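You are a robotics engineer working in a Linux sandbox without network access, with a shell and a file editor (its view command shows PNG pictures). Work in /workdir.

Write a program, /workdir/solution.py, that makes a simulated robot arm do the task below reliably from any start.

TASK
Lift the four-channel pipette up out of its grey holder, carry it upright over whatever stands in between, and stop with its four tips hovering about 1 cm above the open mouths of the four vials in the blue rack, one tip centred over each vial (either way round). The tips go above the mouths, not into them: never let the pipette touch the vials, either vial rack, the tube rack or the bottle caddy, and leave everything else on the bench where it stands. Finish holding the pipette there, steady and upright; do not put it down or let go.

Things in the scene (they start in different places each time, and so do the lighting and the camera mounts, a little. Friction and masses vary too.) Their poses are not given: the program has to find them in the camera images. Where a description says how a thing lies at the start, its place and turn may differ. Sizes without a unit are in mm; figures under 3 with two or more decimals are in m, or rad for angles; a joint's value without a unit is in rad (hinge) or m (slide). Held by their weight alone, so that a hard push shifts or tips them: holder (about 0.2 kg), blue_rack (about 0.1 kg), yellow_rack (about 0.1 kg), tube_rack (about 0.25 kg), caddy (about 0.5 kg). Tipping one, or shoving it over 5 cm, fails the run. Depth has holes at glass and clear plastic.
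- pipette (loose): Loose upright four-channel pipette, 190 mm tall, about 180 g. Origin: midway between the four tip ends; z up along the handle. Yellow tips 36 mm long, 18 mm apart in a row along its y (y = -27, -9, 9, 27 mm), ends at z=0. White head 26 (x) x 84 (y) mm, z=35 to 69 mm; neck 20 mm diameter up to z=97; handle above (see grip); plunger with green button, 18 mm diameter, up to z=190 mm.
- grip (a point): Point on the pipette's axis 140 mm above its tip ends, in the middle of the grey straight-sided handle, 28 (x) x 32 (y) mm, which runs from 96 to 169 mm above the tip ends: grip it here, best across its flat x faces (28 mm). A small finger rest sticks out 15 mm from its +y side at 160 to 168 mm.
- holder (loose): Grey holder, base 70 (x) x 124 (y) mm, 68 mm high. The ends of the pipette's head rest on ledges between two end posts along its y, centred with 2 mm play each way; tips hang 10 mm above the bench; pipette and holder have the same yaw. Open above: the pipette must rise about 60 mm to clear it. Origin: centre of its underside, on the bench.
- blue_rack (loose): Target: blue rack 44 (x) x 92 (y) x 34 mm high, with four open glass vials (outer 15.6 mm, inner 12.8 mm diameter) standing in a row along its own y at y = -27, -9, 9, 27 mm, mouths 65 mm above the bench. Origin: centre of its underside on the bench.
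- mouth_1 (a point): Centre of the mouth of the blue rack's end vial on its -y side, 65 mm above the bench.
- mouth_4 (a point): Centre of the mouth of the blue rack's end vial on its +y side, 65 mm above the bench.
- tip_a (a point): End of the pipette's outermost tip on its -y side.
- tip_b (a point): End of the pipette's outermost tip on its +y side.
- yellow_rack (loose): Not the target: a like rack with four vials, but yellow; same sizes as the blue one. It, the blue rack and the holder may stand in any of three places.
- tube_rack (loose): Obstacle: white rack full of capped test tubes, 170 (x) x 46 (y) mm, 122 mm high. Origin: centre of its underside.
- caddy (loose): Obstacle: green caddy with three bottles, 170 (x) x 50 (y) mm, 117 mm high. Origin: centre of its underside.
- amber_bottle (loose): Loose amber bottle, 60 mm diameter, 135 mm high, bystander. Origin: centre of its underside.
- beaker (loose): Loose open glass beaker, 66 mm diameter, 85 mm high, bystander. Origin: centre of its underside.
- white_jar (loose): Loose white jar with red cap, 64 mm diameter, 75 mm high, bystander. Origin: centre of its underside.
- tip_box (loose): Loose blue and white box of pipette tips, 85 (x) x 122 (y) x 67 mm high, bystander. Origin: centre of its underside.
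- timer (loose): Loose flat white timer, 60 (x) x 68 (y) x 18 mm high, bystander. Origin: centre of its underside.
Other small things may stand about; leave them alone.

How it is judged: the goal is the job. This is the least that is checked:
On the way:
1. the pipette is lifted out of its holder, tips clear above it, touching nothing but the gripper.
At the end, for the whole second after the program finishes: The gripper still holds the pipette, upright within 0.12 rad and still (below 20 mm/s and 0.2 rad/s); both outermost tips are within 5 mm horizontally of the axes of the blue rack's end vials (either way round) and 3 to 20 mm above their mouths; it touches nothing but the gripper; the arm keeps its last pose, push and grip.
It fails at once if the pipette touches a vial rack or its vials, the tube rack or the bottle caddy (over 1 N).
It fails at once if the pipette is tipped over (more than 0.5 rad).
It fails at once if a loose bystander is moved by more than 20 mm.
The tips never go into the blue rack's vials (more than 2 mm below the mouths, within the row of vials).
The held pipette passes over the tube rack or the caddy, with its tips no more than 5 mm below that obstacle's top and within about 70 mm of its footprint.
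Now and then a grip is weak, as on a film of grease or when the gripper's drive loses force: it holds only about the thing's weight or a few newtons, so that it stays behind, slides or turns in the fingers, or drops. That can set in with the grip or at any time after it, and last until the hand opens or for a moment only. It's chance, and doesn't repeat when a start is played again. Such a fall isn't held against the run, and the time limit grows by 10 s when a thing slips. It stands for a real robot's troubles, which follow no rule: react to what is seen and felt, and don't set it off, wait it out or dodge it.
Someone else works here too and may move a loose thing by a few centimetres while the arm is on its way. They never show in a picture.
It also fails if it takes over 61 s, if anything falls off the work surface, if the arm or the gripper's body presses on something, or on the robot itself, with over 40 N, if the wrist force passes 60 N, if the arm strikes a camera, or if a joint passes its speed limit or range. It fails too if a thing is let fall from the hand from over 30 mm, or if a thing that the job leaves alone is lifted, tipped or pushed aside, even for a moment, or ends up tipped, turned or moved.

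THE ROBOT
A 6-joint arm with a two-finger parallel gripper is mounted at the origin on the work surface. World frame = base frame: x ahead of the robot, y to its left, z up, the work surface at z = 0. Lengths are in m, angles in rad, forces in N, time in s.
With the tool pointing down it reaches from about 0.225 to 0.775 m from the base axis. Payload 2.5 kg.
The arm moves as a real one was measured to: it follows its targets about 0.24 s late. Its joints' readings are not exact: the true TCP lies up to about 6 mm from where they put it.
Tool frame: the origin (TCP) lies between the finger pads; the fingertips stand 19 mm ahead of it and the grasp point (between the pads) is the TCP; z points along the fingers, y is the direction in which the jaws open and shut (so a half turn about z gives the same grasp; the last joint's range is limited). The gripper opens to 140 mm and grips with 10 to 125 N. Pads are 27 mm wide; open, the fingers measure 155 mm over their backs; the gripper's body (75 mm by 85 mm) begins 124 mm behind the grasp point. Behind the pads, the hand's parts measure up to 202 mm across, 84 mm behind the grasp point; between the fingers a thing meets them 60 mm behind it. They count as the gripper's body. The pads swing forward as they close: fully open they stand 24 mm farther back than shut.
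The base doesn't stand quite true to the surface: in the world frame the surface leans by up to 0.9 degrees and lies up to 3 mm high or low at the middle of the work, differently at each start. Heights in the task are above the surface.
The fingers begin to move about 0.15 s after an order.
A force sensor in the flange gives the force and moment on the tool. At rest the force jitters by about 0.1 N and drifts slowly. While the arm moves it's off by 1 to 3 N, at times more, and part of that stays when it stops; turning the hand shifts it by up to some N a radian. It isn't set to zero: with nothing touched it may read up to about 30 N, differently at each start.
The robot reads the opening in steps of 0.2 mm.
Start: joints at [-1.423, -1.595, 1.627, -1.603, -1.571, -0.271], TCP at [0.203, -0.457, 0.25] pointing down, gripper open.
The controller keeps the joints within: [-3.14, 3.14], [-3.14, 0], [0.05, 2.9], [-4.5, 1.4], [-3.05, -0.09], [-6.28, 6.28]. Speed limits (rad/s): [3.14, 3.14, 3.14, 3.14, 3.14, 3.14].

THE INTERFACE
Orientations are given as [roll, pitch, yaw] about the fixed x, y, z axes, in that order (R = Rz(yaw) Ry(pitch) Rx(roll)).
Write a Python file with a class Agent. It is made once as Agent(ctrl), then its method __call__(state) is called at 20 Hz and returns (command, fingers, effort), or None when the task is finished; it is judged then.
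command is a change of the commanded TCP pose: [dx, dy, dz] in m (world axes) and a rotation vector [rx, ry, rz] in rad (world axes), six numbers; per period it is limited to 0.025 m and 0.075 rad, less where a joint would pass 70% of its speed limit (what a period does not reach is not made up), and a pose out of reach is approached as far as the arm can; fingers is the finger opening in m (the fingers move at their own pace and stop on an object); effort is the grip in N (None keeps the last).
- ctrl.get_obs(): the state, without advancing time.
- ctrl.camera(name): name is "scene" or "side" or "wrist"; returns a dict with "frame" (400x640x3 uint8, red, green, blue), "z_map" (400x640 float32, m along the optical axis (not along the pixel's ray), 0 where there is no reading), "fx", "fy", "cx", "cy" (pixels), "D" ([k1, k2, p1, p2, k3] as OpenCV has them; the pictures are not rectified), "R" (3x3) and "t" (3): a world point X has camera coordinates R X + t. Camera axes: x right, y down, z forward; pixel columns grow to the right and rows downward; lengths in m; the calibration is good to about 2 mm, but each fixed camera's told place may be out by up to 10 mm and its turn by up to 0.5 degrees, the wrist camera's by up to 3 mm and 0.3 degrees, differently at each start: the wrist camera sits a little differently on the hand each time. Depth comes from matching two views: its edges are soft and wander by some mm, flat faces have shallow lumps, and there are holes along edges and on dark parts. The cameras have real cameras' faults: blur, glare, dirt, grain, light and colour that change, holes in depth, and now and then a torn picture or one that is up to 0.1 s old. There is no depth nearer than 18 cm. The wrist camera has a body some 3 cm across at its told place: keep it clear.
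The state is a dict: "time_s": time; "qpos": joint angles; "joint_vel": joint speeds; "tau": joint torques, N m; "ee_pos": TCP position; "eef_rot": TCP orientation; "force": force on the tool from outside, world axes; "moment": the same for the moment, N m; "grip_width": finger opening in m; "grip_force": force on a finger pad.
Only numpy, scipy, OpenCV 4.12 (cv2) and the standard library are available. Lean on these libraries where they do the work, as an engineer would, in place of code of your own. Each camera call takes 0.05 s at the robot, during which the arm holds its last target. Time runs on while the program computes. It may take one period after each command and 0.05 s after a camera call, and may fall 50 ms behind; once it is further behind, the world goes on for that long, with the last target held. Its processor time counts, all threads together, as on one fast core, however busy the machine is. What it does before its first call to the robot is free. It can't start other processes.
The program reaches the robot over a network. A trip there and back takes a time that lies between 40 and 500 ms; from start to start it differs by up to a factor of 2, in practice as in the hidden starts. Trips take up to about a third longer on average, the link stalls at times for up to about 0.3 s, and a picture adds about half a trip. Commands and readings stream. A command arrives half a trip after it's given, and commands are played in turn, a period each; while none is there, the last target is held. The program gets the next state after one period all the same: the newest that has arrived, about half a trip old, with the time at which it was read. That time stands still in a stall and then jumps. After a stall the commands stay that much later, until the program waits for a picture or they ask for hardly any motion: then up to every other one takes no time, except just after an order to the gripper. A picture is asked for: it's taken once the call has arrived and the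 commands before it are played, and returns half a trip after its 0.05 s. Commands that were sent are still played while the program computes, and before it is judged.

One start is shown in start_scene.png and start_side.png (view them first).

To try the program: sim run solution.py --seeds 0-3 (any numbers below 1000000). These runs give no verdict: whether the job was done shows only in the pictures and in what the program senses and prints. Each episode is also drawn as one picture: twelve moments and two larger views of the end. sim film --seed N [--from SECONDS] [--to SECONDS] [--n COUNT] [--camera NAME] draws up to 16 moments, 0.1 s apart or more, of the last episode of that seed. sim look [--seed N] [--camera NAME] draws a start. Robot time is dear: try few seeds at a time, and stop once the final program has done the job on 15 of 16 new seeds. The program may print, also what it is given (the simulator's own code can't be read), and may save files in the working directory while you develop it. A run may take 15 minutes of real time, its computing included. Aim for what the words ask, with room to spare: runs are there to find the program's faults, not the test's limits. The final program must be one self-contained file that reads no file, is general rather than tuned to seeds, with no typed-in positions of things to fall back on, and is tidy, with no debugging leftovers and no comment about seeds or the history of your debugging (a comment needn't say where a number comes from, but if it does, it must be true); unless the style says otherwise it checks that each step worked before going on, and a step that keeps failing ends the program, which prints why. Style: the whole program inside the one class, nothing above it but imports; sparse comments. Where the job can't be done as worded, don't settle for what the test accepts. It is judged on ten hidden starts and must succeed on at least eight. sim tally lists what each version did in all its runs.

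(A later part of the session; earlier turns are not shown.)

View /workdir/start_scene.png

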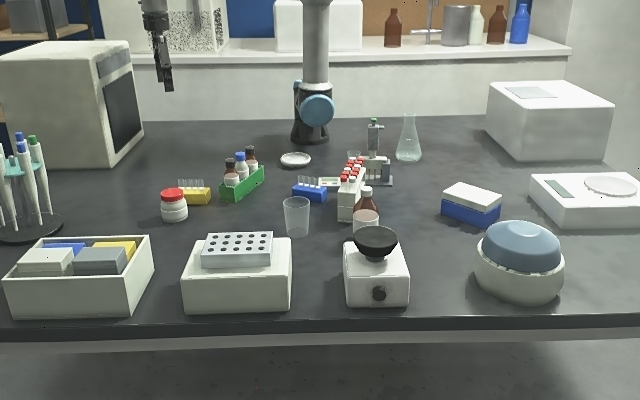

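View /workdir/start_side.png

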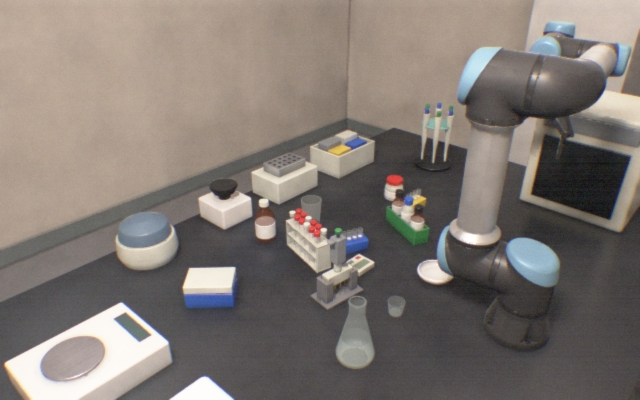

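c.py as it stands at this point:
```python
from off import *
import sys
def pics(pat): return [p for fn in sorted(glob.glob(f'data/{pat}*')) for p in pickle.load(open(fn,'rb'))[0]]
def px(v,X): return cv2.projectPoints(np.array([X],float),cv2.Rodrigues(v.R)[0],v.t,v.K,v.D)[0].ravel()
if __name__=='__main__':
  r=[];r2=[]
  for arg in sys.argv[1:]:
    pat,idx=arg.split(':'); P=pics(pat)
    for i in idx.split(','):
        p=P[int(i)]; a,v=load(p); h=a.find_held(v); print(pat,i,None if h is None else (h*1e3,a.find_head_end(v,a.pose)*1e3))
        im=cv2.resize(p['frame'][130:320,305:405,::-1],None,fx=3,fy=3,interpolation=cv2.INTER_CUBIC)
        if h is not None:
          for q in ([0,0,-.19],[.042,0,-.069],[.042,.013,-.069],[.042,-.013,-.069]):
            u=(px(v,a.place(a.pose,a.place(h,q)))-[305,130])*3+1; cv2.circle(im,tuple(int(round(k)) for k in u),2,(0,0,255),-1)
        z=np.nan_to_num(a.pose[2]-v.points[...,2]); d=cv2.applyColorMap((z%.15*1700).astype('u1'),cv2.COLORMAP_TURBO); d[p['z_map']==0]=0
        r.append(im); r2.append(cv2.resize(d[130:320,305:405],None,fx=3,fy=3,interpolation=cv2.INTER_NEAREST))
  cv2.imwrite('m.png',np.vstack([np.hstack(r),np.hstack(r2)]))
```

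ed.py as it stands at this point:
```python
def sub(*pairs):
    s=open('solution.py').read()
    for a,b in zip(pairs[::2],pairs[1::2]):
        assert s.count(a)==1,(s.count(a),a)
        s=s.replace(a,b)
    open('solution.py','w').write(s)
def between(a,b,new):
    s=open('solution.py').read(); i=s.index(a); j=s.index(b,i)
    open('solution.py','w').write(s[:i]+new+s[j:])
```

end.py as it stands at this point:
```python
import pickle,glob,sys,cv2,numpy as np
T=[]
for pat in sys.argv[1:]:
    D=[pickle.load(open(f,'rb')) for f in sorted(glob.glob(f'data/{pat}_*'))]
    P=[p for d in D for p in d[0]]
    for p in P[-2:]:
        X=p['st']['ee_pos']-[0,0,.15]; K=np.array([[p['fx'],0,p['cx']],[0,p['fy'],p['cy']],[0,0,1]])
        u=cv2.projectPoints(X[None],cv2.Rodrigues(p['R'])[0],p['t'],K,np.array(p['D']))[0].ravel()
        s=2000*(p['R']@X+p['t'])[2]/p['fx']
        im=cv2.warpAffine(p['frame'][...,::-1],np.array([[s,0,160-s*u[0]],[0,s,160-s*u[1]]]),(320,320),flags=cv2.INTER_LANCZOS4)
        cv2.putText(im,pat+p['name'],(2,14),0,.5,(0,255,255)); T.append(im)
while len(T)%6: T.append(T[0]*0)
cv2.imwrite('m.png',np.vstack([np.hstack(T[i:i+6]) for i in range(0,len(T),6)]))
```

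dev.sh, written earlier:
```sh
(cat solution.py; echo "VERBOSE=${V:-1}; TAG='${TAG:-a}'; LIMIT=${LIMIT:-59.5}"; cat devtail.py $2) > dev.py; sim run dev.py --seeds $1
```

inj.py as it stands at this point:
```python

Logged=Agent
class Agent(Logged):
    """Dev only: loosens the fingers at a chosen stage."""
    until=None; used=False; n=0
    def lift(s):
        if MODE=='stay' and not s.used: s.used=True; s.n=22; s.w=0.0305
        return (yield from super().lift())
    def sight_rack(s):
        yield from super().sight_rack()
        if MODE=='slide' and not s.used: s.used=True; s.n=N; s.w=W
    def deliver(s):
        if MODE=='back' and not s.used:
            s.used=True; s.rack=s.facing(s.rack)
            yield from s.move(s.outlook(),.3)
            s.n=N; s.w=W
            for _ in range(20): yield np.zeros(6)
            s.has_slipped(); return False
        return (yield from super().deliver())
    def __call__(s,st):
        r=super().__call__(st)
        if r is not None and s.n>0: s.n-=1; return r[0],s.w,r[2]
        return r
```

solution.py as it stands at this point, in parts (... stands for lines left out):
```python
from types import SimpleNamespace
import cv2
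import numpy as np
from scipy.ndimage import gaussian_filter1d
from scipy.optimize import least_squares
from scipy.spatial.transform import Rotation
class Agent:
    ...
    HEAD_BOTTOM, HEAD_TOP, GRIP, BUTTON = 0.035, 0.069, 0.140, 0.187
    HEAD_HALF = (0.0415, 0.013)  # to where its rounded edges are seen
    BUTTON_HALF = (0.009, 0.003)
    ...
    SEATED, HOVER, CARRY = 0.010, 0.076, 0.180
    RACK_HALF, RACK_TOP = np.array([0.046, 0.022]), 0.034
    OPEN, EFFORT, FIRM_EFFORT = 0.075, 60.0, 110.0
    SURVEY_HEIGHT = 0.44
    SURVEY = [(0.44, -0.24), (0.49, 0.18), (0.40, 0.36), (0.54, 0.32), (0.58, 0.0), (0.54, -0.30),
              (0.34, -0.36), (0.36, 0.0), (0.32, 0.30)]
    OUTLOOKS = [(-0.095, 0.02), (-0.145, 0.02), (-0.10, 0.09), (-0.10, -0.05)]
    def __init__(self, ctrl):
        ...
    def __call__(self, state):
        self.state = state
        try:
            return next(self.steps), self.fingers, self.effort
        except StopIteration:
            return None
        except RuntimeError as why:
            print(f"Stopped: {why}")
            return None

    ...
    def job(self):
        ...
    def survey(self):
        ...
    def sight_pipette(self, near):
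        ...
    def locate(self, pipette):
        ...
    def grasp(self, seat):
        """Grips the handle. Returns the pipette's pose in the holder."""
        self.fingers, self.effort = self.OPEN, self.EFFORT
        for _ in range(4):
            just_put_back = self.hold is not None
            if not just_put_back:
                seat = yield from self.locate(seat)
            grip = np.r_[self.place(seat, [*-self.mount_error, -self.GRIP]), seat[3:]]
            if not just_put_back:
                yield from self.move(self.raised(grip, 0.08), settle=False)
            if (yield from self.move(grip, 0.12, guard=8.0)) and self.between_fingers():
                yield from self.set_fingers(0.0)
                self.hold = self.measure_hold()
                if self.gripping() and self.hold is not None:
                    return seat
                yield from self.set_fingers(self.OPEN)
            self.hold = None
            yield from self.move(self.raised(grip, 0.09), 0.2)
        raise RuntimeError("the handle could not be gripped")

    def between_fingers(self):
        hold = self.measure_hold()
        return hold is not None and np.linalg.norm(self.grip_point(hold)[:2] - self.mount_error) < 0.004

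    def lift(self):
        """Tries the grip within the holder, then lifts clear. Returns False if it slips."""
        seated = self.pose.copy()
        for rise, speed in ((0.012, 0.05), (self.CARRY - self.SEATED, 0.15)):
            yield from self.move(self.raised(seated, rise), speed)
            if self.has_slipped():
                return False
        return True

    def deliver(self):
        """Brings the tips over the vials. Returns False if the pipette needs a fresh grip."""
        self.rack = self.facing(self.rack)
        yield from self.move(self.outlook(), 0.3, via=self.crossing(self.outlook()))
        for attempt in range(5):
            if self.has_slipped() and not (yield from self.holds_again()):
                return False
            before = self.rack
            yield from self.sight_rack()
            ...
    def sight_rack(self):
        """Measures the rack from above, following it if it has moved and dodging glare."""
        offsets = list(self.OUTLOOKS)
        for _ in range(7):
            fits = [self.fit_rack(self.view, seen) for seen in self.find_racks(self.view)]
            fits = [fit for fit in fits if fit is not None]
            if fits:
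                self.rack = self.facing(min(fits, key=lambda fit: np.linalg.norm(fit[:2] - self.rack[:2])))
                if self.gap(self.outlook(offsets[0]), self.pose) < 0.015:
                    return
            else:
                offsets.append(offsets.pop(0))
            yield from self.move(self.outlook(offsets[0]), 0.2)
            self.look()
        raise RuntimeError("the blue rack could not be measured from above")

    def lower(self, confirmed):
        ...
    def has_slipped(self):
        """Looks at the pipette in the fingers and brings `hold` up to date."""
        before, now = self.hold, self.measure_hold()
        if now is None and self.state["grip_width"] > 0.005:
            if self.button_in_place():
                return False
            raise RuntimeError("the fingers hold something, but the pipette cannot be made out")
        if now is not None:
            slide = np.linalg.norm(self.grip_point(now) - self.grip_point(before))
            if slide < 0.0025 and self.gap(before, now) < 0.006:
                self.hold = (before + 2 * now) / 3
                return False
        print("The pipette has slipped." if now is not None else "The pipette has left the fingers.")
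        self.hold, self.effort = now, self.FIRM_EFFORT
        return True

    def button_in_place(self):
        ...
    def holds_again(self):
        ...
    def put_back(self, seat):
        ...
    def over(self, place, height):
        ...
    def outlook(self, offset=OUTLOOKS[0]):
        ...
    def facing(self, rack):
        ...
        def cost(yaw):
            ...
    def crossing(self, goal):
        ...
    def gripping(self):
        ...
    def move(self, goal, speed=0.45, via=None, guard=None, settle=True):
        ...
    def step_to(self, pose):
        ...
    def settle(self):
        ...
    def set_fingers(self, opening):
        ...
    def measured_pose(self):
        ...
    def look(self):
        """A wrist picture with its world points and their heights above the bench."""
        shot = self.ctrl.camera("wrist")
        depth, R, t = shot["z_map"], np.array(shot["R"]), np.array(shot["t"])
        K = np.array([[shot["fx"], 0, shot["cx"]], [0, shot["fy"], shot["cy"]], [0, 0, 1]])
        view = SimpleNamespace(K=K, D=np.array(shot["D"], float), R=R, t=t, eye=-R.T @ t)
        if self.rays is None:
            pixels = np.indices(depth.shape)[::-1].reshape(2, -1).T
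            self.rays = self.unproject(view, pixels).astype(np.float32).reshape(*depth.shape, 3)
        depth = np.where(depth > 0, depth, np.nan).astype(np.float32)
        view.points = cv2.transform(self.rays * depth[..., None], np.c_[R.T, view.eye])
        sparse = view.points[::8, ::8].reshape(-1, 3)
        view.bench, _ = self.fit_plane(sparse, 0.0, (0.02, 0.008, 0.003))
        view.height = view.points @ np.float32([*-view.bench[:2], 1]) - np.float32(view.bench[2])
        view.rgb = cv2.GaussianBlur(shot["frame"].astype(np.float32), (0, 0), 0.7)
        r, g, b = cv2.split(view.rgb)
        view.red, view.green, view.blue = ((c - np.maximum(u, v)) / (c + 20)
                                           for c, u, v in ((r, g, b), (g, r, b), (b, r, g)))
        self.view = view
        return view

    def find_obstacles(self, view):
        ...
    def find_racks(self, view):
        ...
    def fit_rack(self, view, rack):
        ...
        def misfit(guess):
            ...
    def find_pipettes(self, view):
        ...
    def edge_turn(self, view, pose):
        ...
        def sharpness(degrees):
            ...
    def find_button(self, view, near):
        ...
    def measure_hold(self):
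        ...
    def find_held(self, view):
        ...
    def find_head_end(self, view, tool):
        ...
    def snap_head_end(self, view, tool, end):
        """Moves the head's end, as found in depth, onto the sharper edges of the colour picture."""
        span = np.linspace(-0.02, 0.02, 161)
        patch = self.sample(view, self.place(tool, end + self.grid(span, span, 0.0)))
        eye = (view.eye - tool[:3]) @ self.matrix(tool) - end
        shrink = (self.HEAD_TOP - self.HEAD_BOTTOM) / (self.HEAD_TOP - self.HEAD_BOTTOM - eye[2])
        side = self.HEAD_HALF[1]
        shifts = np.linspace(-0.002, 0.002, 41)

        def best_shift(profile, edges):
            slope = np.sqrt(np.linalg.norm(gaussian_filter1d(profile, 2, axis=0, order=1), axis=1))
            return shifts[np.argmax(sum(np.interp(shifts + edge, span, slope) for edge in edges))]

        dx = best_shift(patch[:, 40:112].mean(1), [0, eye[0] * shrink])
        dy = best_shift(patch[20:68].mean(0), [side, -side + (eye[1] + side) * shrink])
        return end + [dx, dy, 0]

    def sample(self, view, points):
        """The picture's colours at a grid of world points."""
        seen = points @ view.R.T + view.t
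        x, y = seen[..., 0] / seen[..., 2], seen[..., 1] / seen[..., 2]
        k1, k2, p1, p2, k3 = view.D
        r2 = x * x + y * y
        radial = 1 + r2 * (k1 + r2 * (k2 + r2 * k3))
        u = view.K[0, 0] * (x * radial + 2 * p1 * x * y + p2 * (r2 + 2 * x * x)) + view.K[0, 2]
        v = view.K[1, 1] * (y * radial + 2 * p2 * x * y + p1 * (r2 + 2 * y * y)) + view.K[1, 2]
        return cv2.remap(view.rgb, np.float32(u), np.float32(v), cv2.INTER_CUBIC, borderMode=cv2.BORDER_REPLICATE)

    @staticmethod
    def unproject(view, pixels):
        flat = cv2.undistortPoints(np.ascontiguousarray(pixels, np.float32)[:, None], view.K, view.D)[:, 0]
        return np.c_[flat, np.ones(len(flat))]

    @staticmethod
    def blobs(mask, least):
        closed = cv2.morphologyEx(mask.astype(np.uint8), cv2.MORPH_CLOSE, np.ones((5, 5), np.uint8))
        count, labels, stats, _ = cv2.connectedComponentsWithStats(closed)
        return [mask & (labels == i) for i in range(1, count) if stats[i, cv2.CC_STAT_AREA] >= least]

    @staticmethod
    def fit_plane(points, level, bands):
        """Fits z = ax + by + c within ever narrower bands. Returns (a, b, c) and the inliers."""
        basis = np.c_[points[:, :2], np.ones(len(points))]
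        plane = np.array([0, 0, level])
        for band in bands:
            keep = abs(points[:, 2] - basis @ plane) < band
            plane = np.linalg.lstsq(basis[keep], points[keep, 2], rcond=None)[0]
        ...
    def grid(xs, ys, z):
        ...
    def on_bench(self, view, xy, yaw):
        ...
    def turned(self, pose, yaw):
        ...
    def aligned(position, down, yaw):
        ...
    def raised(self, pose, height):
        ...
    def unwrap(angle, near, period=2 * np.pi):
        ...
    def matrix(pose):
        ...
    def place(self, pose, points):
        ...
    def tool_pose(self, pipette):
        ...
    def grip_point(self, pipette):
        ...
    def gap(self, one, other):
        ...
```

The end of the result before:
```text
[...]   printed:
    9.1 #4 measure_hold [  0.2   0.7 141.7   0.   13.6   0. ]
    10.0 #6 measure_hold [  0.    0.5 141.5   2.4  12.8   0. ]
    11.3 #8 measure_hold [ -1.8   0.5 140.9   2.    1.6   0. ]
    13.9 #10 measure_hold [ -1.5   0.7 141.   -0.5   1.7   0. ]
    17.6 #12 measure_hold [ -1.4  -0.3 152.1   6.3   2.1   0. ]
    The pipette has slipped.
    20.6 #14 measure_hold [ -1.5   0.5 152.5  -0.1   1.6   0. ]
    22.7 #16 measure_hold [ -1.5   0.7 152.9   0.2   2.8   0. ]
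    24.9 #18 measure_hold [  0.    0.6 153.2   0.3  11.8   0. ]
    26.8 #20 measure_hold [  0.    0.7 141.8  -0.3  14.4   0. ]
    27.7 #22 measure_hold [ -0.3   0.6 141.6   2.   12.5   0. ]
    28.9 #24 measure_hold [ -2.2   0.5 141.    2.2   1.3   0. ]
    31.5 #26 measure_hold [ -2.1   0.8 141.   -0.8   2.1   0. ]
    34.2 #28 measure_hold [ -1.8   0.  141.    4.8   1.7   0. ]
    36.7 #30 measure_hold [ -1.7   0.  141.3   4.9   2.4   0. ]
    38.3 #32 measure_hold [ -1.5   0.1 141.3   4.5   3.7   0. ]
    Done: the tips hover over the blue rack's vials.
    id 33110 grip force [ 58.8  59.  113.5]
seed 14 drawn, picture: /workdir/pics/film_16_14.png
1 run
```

```bash
cd /workdir; cat > f.py <<'E'
from c import *
import re
for pat in sorted({re.match(r'data/(\w_\d+_)',f)[1] for f in glob.glob(f'data/[{sys.argv[1]}]_*')}):
    last=None; D=[];S=[]
    for p in pics(pat):
        if p['name']!='wrist' or p['st']['grip_force']<1: continue
        if last is not None and np.linalg.norm(p['st']['ee_pos']-last)<.003: continue
        last=p['st']['ee_pos']; a,v=load(p); s=a.find_head_end(v,a.pose)
        if s is None: continue
        a.snap_head_end=lambda v,t,e:e; D.append(a.find_head_end(v,a.pose)[0]); S.append(s[0])
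    m=np.median(S[1:]); print(pat,'depth',(np.array(D)-m)*1e3,'\n        snap ',(np.array(S)-m)*1e3)
E
python3 f.py ai; python3 c.py i_19414:8,10,12,14,19,21
```

View /workdir/m.png

```text
a_14554_ depth [-1.6 -1.  -1.  -1.  -1.  -1.  -1.6] 
        snap  [ 0.4 -0.5 -0.2 -0.2  0.2  0.7  0.2]
a_20304_ depth [ 0.4  0.4  0.5 -0.1  0.3  0.4] 
        snap  [ 1.4  0.3 -1.5  0.  -0.1  0.4]
a_21609_ depth [-1.2 -1.1 -1.  -1.2 -1.2 -1.2] 
        snap  [ 0.5  0.9  0.  -0.  -0.4  0. ]
a_24471_ depth [-1.1 -1.2 -1.1 -1.1 -1.  -1.2 -1.1] 
        snap  [-2.3 -0.7 -0.4 -0.   0.1  0.1  0. ]
a_3021_ depth [-1.4 -1.4 -1.4 -1.4 -1.2 -1.2] 
        snap  [ 0.6 -0.5  0.   0.   0.1 -0. ]
a_39452_ depth [-1.3 -0.6 -0.8 -0.8 -0.8 -0.8] 
        snap  [-0.3 -0.3 -0.2  0.   0.4  0. ]
i_19414_ depth [ 0.   0.1  0.2  0.8 -0.2 -0.3 -0.5 -0.3 -0.3] 
        snap  [ 2.   0.8 -1.2  1.1 -0.2  0.2  0.  -0.2 -0. ]
i_28978_ depth [-0.1 -0.3 -0.2 -0.2 -0.2 -0.1] 
        snap  [ 1.3  0.1  0.5  0.  -0.4 -0.6]
i_33110_ depth [-1.2 -0.8 -1.2 -1.  -0.9 -0.4 -1.1 -1.4 -1.3 -1.3 -1.2 -1.3 -1.3] 
        snap  [ 0.8 -0.3  0.2  0.1  0.2  0.1  0.9  0.5 -0.5 -0.4 -0.3 -0.1 -0.1]
i_19414 8 (array([ -1.8,   2. , 141. ,   0.4,  -3.4,   0. ]), array([40. ,  2. , 72.2]))
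i_19414 10 (array([ -4.9,   2. , 140.2,  -0.4, -21.8,   0. ]), array([38.1,  2. , 72.1]))
i_19414 12 (array([ -1.5,   1.8, 141. ,  -0.2,  -1.7,   0. ]), array([40.1,  1.8, 72. ]))
i_19414 14 (array([ -3.3,   2.7, 150.3,  -4.9, -10.9,   0. ]), array([38.9,  2.3, 81.7]))
i_19414 19 (array([ -3.2,   2.2, 150.5,  -2.7, -10.1,   0. ]), array([39. ,  2.1, 82. ]))
i_19414 21 (array([ -2.9,   2.5, 150.5,  -4.1,  -8.6,   0. ]), array([39.1,  2.2, 81.9]))
```

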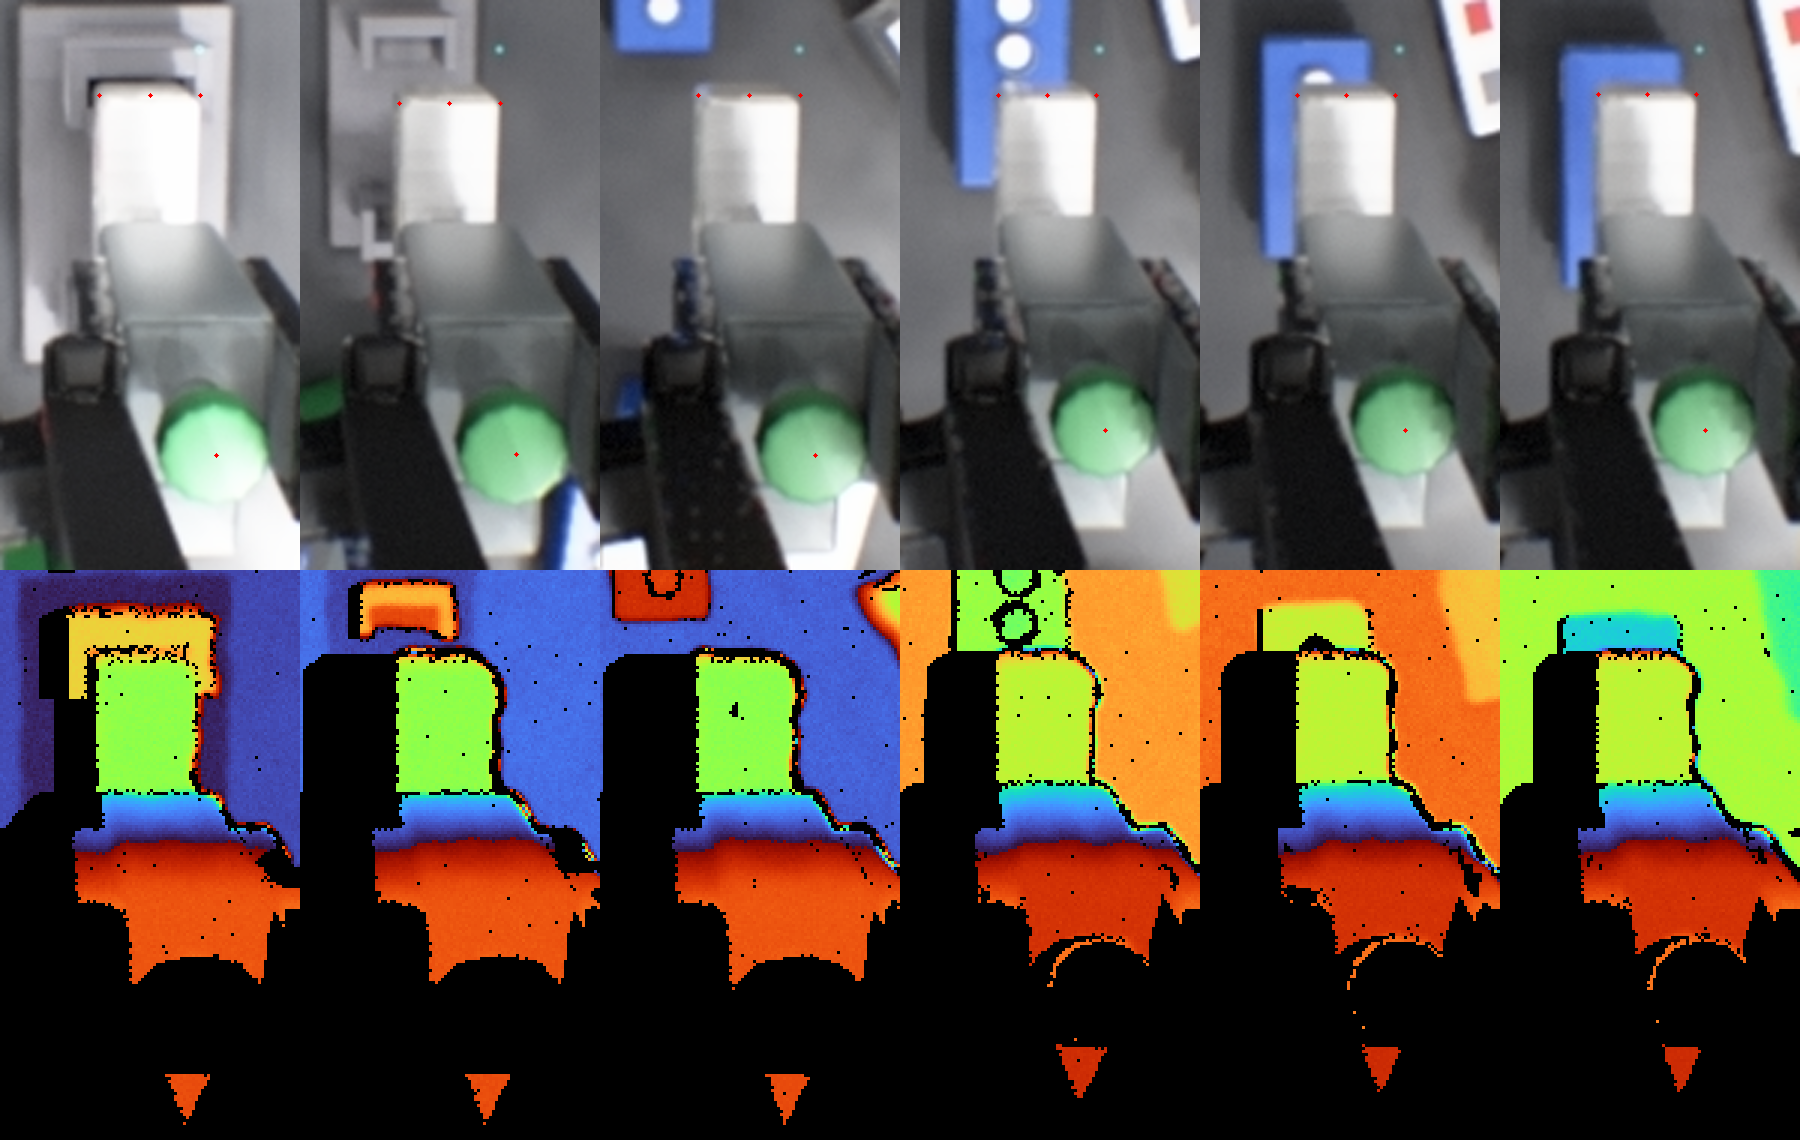

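```bash
cd /workdir; python3 - <<'E'
from ed import *
sub("        shifts = np.linspace(-0.002, 0.002, 41)\n","",
"def best_shift(profile, edges):\n","def best_shift(profile, edges, least):\n            shifts = np.linspace(least, 0.0018, 41)\n",
"[0, eye[0] * shrink])","[0, eye[0] * shrink], 0.0)",
"(eye[1] + side) * shrink])","(eye[1] + side) * shrink], -0.0018)")
E
rm data/i_* data/p2*; TAG=b V=0 sh dev.sh 20-27 | grep -v drawn
```

```text
seed 20: ran (30.69 s)
  peaks (forces smoothed over 0.04 s; joint_speed as a share of its limit): {'wrist_N': 3.68, 'joint_speed': 0.43}; upsets: ['blue_rack was moved 26 mm at 20.7 s']
  printed:
    Done: the tips hover over the blue rack's vials.
    id 55852 grip force [59.  59.  59.5]
seed 21: ran (27.3 s, 0.07 s of it while the program computed)
  peaks (forces smoothed over 0.04 s; joint_speed as a share of its limit): {'wrist_N': 2.66, 'joint_speed': 0.42}
  printed:
    Done: the tips hover over the blue rack's vials.
    id 38403 grip force [58.6 58.6 59.2]
seed 22: ran (27.15 s, 0.13 s of it while the program computed)
  peaks (forces smoothed over 0.04 s; joint_speed as a share of its limit): {'wrist_N': 3.71, 'joint_speed': 0.47}
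  printed:
    Done: the tips hover over the blue rack's vials.
    id 19080 grip force [58.6 58.7 59.1]
seed 23: ran (30.87 s, 0.13 s of it while the program computed)
  peaks (forces smoothed over 0.04 s; joint_speed as a share of its limit): {'wrist_N': 3.36, 'joint_speed': 0.39}; upsets: ['blue_rack was moved 27 mm at 20.7 s']
  printed:
    Done: the tips hover over the blue rack's vials.
    id 65204 grip force [58.9 58.9 59.7]
seed 24: ran (31.47 s, 0.14 s of it while the program computed)
  peaks (forces smoothed over 0.04 s; joint_speed as a share of its limit): {'wrist_N': 2.86, 'joint_speed': 0.42}; upsets: ['blue_rack was moved 35 mm at 21.2 s']
  printed:
    Done: the tips hover over the blue rack's vials.
    id 2741 grip force [58.7 58.8 59.4]
seed 25: ran (22.52 s, 0.1 s of it while the program computed)
  peaks (forces smoothed over 0.04 s; joint_speed as a share of its limit): {'wrist_N': 3.44, 'joint_speed': 0.42}
  printed:
    Done: the tips hover over the blue rack's vials.
    id 10934 grip force [33.1 33.1 59.7]
seed 26: ran (28.71 s, 0.06 s of it while the program computed)
  peaks (forces smoothed over 0.04 s; joint_speed as a share of its limit): {'wrist_N': 3.13, 'joint_speed': 0.42}
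  printed:
    Done: the tips hover over the blue rack's vials.
    id 27133 grip force [58.9 58.9 59.4]
seed 27: ran (31.39 s, 0.1 s of it while the program computed)
  peaks (forces smoothed over 0.04 s; joint_speed as a share of its limit): {'wrist_N': 3.03, 'joint_speed': 0.42}; upsets: ['blue_rack was moved 32 mm at 21.1 s']
  printed:
    Done: the tips hover over the blue rack's vials.
    id 12126 grip force [59.  59.  59.6]
8 run
```

```bash
cd /workdir; python3 end.py b_55852 b_38403 b_19080 b_65204 b_2741 b_10934 b_27133 b_12126; python3 - <<'E'
import pickle,numpy as np
np.set_printoptions(precision=1,suppress=True,linewidth=170)
P,log,calls=pickle.load(open('data/b_10934_0.pk','rb'))
l=None
for s in log:
    k=round(s['grip_force']/2)
    if k!=l: print(s['time_s'],s['grip_force'],s['grip_width'],s['ee_pos']*1e3,s['force'])
    l=k
for c in calls:
    if c[0]=='measure_hold': print(c[1],c[2]*1e3)
E
```

View /workdir/m.png

```text
0.0 0.0 0.140008 [ 203.3 -456.8  250.2] [ 1.1 -4.3 -0.6]
9.2083 59.662397503852844 0.026832 [ 509.5 -363.9  157. ] [ 0.5 -2.9  3. ]
9.925 58.96417737007141 0.026832 [ 509.3 -363.6  158.6] [ 0.2 -3.9 -2.6]
10.025 36.33042812347412 0.027348 [ 509.3 -363.6  161.6] [-0.2 -2.6 -2.5]
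10.075 33.58654081821442 0.027348 [ 509.3 -363.6  163.3] [ 0.  -2.9 -2.2]
4 [ -1.6  -2.6 141.1   2.8   2.7   0. ]
6 [ -1.7  -2.9 141.1   7.7   2.6   0. ]
8 [ -0.6  -3.4 141.1  10.3   9.1   0. ]
10 [ -2.2  -3.8 140.8  12.1  -0.7   0. ]
12 [ -2.1  -2.9 140.9   5.8   1.7   0. ]
14 [ -1.8  -2.8 141.1   5.1   2.    0. ]
16 [ -1.9  -2.6 141.1   4.4   1.3   0. ]
```

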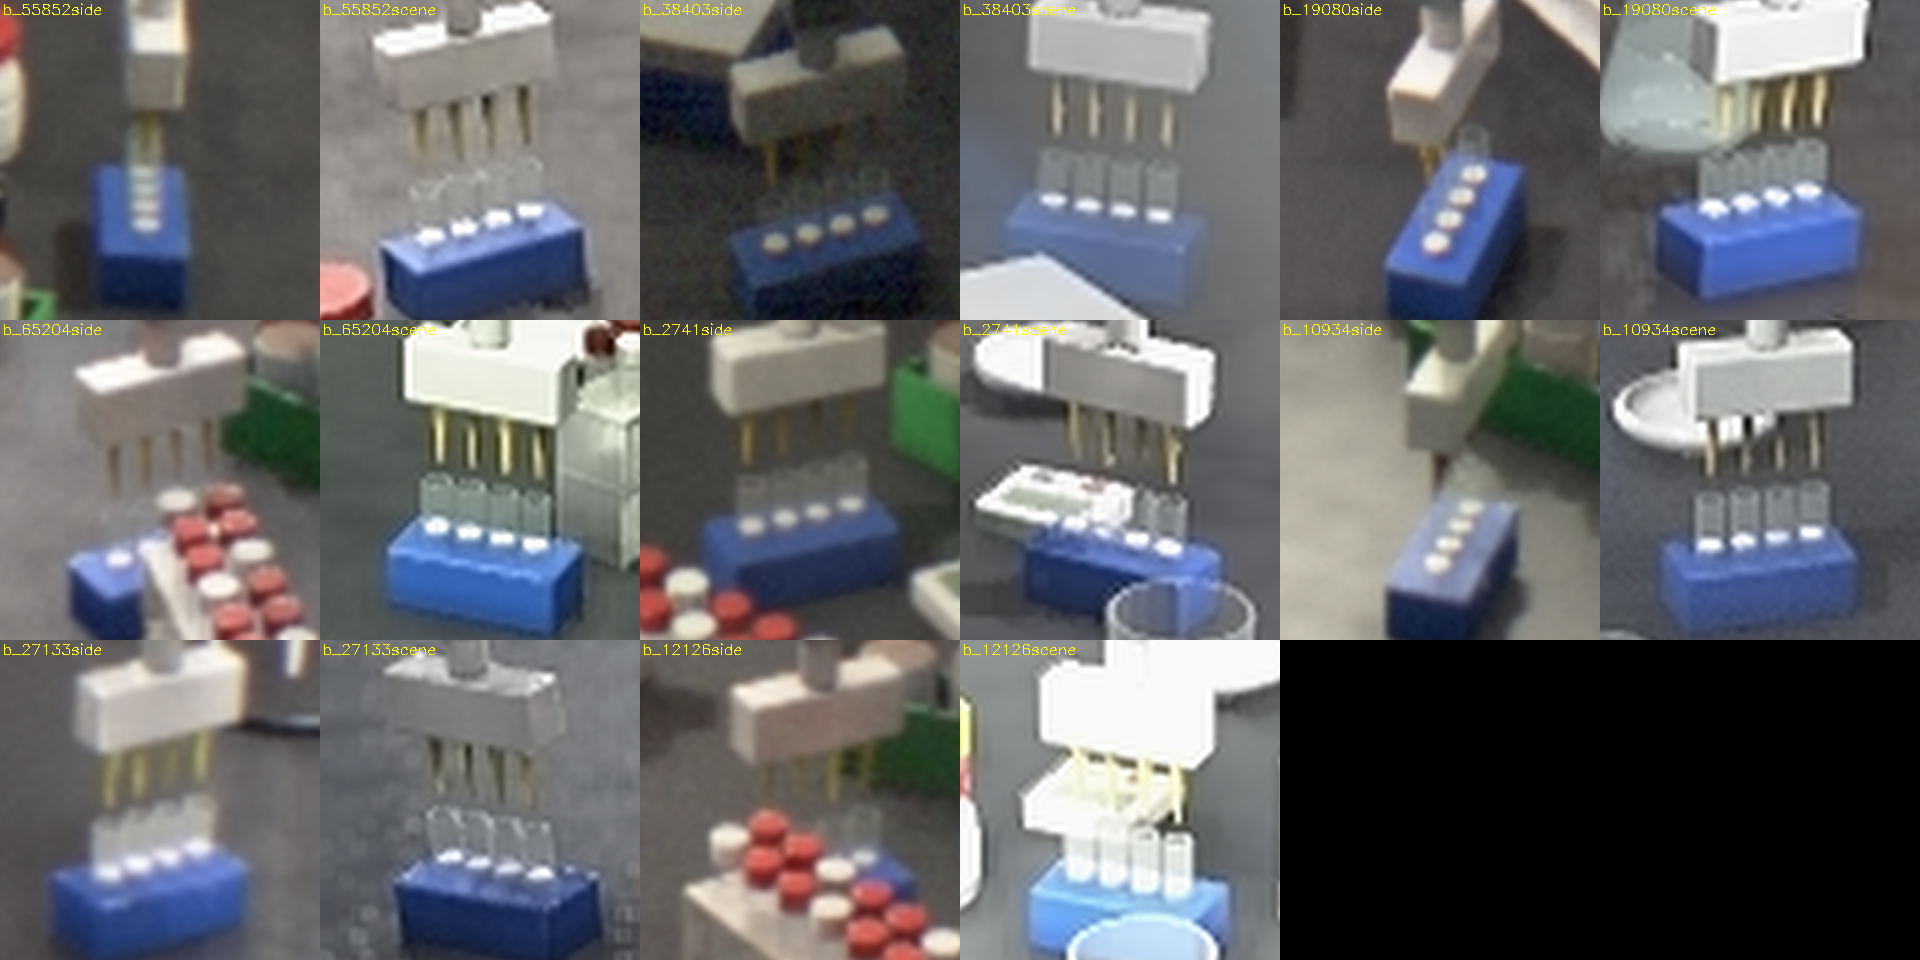

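```bash
cd /workdir; python3 - <<'E'
from ed import *
between('    def sample','''    @staticmethod
    def blobs''','''    @staticmethod
    def sample(view, points):
        """The picture's colours at a flat, regular grid of world points."""
        origin, next_col, next_row = points[[0, 0, 1], [0, 1, 0]] @ view.R.T + view.t
        to_grid = np.linalg.inv(np.c_[next_col - origin, next_row - origin, origin])
        maps = cv2.initUndistortRectifyMap(view.K, view.D, to_grid, np.eye(3), points.shape[1::-1], cv2.CV_32FC1)
        return cv2.remap(view.rgb, *maps, cv2.INTER_CUBIC, borderMode=cv2.BORDER_REPLICATE)

''')
sub('''            pixels = np.indices(depth.shape)[::-1].reshape(2, -1).T
            self.rays = self.unproject(view, pixels).astype(np.float32).reshape(*depth.shape, 3)
''','''            pixels = np.dstack(np.indices(depth.shape, np.float32)[::-1]).reshape(-1, 1, 2)
            flat = cv2.undistortPoints(pixels, K, view.D)
            self.rays = cv2.convertPointsToHomogeneous(flat).reshape(*depth.shape, 3)
''',
'''        self.state = state
        try:''','''        self.state = state
        if self.hold is not None and self.fingers == 0 and state["grip_force"] < 0.75 * self.EFFORT:
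            self.effort = self.FIRM_EFFORT
        try:''',
'''            just_put_back = self.hold is not None
''','''            just_put_back, self.hold = self.hold is not None, None
''',
'''                self.hold = self.measure_hold()
                if self.gripping() and self.hold is not None:
                    return seat
                yield from self.set_fingers(self.OPEN)
            self.hold = None
''','''                self.hold = self.measure_hold() if self.gripping() else None
                if self.hold is not None:
                    return seat
                yield from self.set_fingers(self.OPEN)
''',
'''        before, now = self.hold, self.measure_hold()
        if now is None and self.state["grip_width"] > 0.005:
''','''        before, now = self.hold, self.measure_hold()
        if self.ctrl.get_obs()["grip_width"] < 0.005:
            now = None
        elif now is None:
''',
"following it if it has moved and dodging glare","following it if it has moved and trying other viewpoints")
between('    def lift','    def deliver','''    def lift(self):
        """Tries the grip within the holder, then lifts clear. Returns False if it is unsound."""
        seated = self.pose.copy()
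        yield from self.move(self.raised(seated, 0.012), 0.05)
        if self.has_slipped():
            return False
        if self.state["grip_force"] < 0.7 * self.effort:
            print("The grip is weak.")
            return False
        yield from self.move(self.raised(seated, self.CARRY - self.SEATED), 0.15)
        return not self.has_slipped()

''')
s=open('inj.py').read()
s=s.replace("        return (yield from super().lift())","        return (yield from super().lift())").replace("        if r is not None and s.n>0","        if MODE=='drop' and not s.used and s.hold is not None and s.fingers==0:\n            s.z0=getattr(s,'z0',st['ee_pos'][2])\n            if st['ee_pos'][2]>s.z0+.0125: s.used=True; s.n=N; s.w=W\n        if r is not None and s.n>0")
open('inj.py','w').write(s)
E
python3 c.py b_10934:10,16 a_3021:13
t(){ (echo "MODE='$1';N=$3;W=$4"; cat inj.py) > inj_.py; TAG=i sh dev.sh $2 inj_.py | grep -v "fit_rack"; }; t drop 15 14 0.031; t slide 16 2 0.029
```

```text
b_10934 10 (array([ -2.3,  -3.8, 140.9,  12.3,  -0.9,   0. ]), array([39.3, -3. , 71.9]))
b_10934 16 (array([ -1.9,  -2.6, 140.9,   4.4,   0.9,   0. ]), array([39.5, -2.3, 71.8]))
a_3021 13 (array([ -1.9,   0.4, 141.5,  -5.1,  -0.8,   0. ]), array([39.6,  0. , 72.6]))
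seed 15: ran (44.54 s, 0.18 s of it while the program computed)
  peaks (forces smoothed over 0.04 s; joint_speed as a share of its limit): {'wrist_N': 4.14, 'joint_speed': 0.42}
  printed:
    2.0 #0 find_pipettes []
    4.4 #1 find_pipettes [  462.7   373.7    19.1  3146.6    11.3 -1648.8]
    6.2 #2 find_pipettes [  465.7   376.9    18.7  3147.1    14.6 -1651.9]
    8.8 #3 find_pipettes [  470.8   374.1    18.7  3154.     17.8 -1651.4]
    10.9 #5 measure_hold [  0.7  -2.5 142.    0.9   7.7   0. ]
    11.8 #7 measure_hold [  0.1  -2.8 141.7   0.5   2.1   0. ]
    13.0 #9 measure_hold [ -1.4  -2.9 145.9   0.9  -5.9   0. ]
    The pipette has slipped.
    14.1 #11 measure_hold [  0.3  -2.9 146.7  -0.4   5.2   0. ]
    15.8 #13 measure_hold [  1.   -3.  141.9  -3.    6.    0. ]
    16.6 #15 measure_hold [  1.   -3.3 141.8   3.5   4.9   0. ]
    17.8 #17 measure_hold [ -0.9  -3.5 141.2   4.   -6.1   0. ]
    20.4 #22 measure_hold None
    The pipette has left the fingers.
    24.8 #23 find_pipettes [  465.3   375.8    18.7  3147.1    14.4 -1653.3]
    27.3 #24 find_pipettes [  470.2   373.4    18.7  3154.3    17.7 -1651.7]
    29.5 #26 measure_hold [ -0.   -2.5 141.8   0.9   3.4   0. ]
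    30.5 #28 measure_hold [ -0.   -2.4 141.8  -1.5   3.4   0. ]
    31.7 #30 measure_hold [ -1.7  -2.7 141.4  -0.4  -6.4   0. ]
    34.3 #32 measure_hold [ -0.9  -2.7 141.4  -1.8  -2.1   0. ]
    38.1 #34 measure_hold [ -0.8  -3.1 141.5   1.8  -2.7   0. ]
    40.6 #36 measure_hold [ -0.4  -3.  141.8   1.6   1.2   0. ]
    42.3 #38 measure_hold [ -0.5  -2.9 141.8   1.    0.9   0. ]
    Done: the tips hover over the blue rack's vials.
    id 6775 grip force [ 13.5  59.3 110.8]
seed 15 drawn, picture: /workdir/pics/film_25_15.png
1 run
seed 16: ran (34.53 s, 0.15 s of it while the program computed)
  peaks (forces smoothed over 0.04 s; joint_speed as a share of its limit): {'wrist_N': 3.74, 'joint_speed': 0.52}; upsets: ['blue_rack was moved 20 mm at 23.7 s']
  printed:
    2.0 #0 find_pipettes [  482.   -178.5    19.3  3146.2   -15.2 -1927.5]
    4.4 #1 find_pipettes []
    6.1 #2 find_pipettes []
    7.5 #3 find_pipettes []
    10.2 #4 find_pipettes [  483.5  -176.6    19.4  3146.4   -13.8 -1930.6]
    12.8 #5 find_pipettes [  487.2  -175.1    19.4  3146.8   -10.2 -1922. ]
    14.9 #7 measure_hold [ -0.9   0.  141.7  -1.5   9.1   0. ]
    15.7 #9 measure_hold [ -0.6   0.1 141.8  -1.9  10.8   0. ]
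    16.9 #11 measure_hold [ -3.    0.1 141.   -2.4  -3.5   0. ]
    19.4 #13 measure_hold [ -1.9   0.2 141.4  -2.5   4.9   0. ]
    21.8 #15 measure_hold [ -2.5   0.3 141.3  -3.   -0.4   0. ]
    24.3 #20 measure_hold None
    The pipette has left the fingers.
    28.6 #21 find_pipettes []
    29.6 #22 find_pipettes []
    30.6 #23 find_pipettes []
    31.7 #24 find_pipettes []
    Stopped: the pipette is not seen standing in its holder
    id 31794 grip force [59.1 59.1 59.8]
seed 16 drawn, picture: /workdir/pics/film_26_16.png
1 run
```

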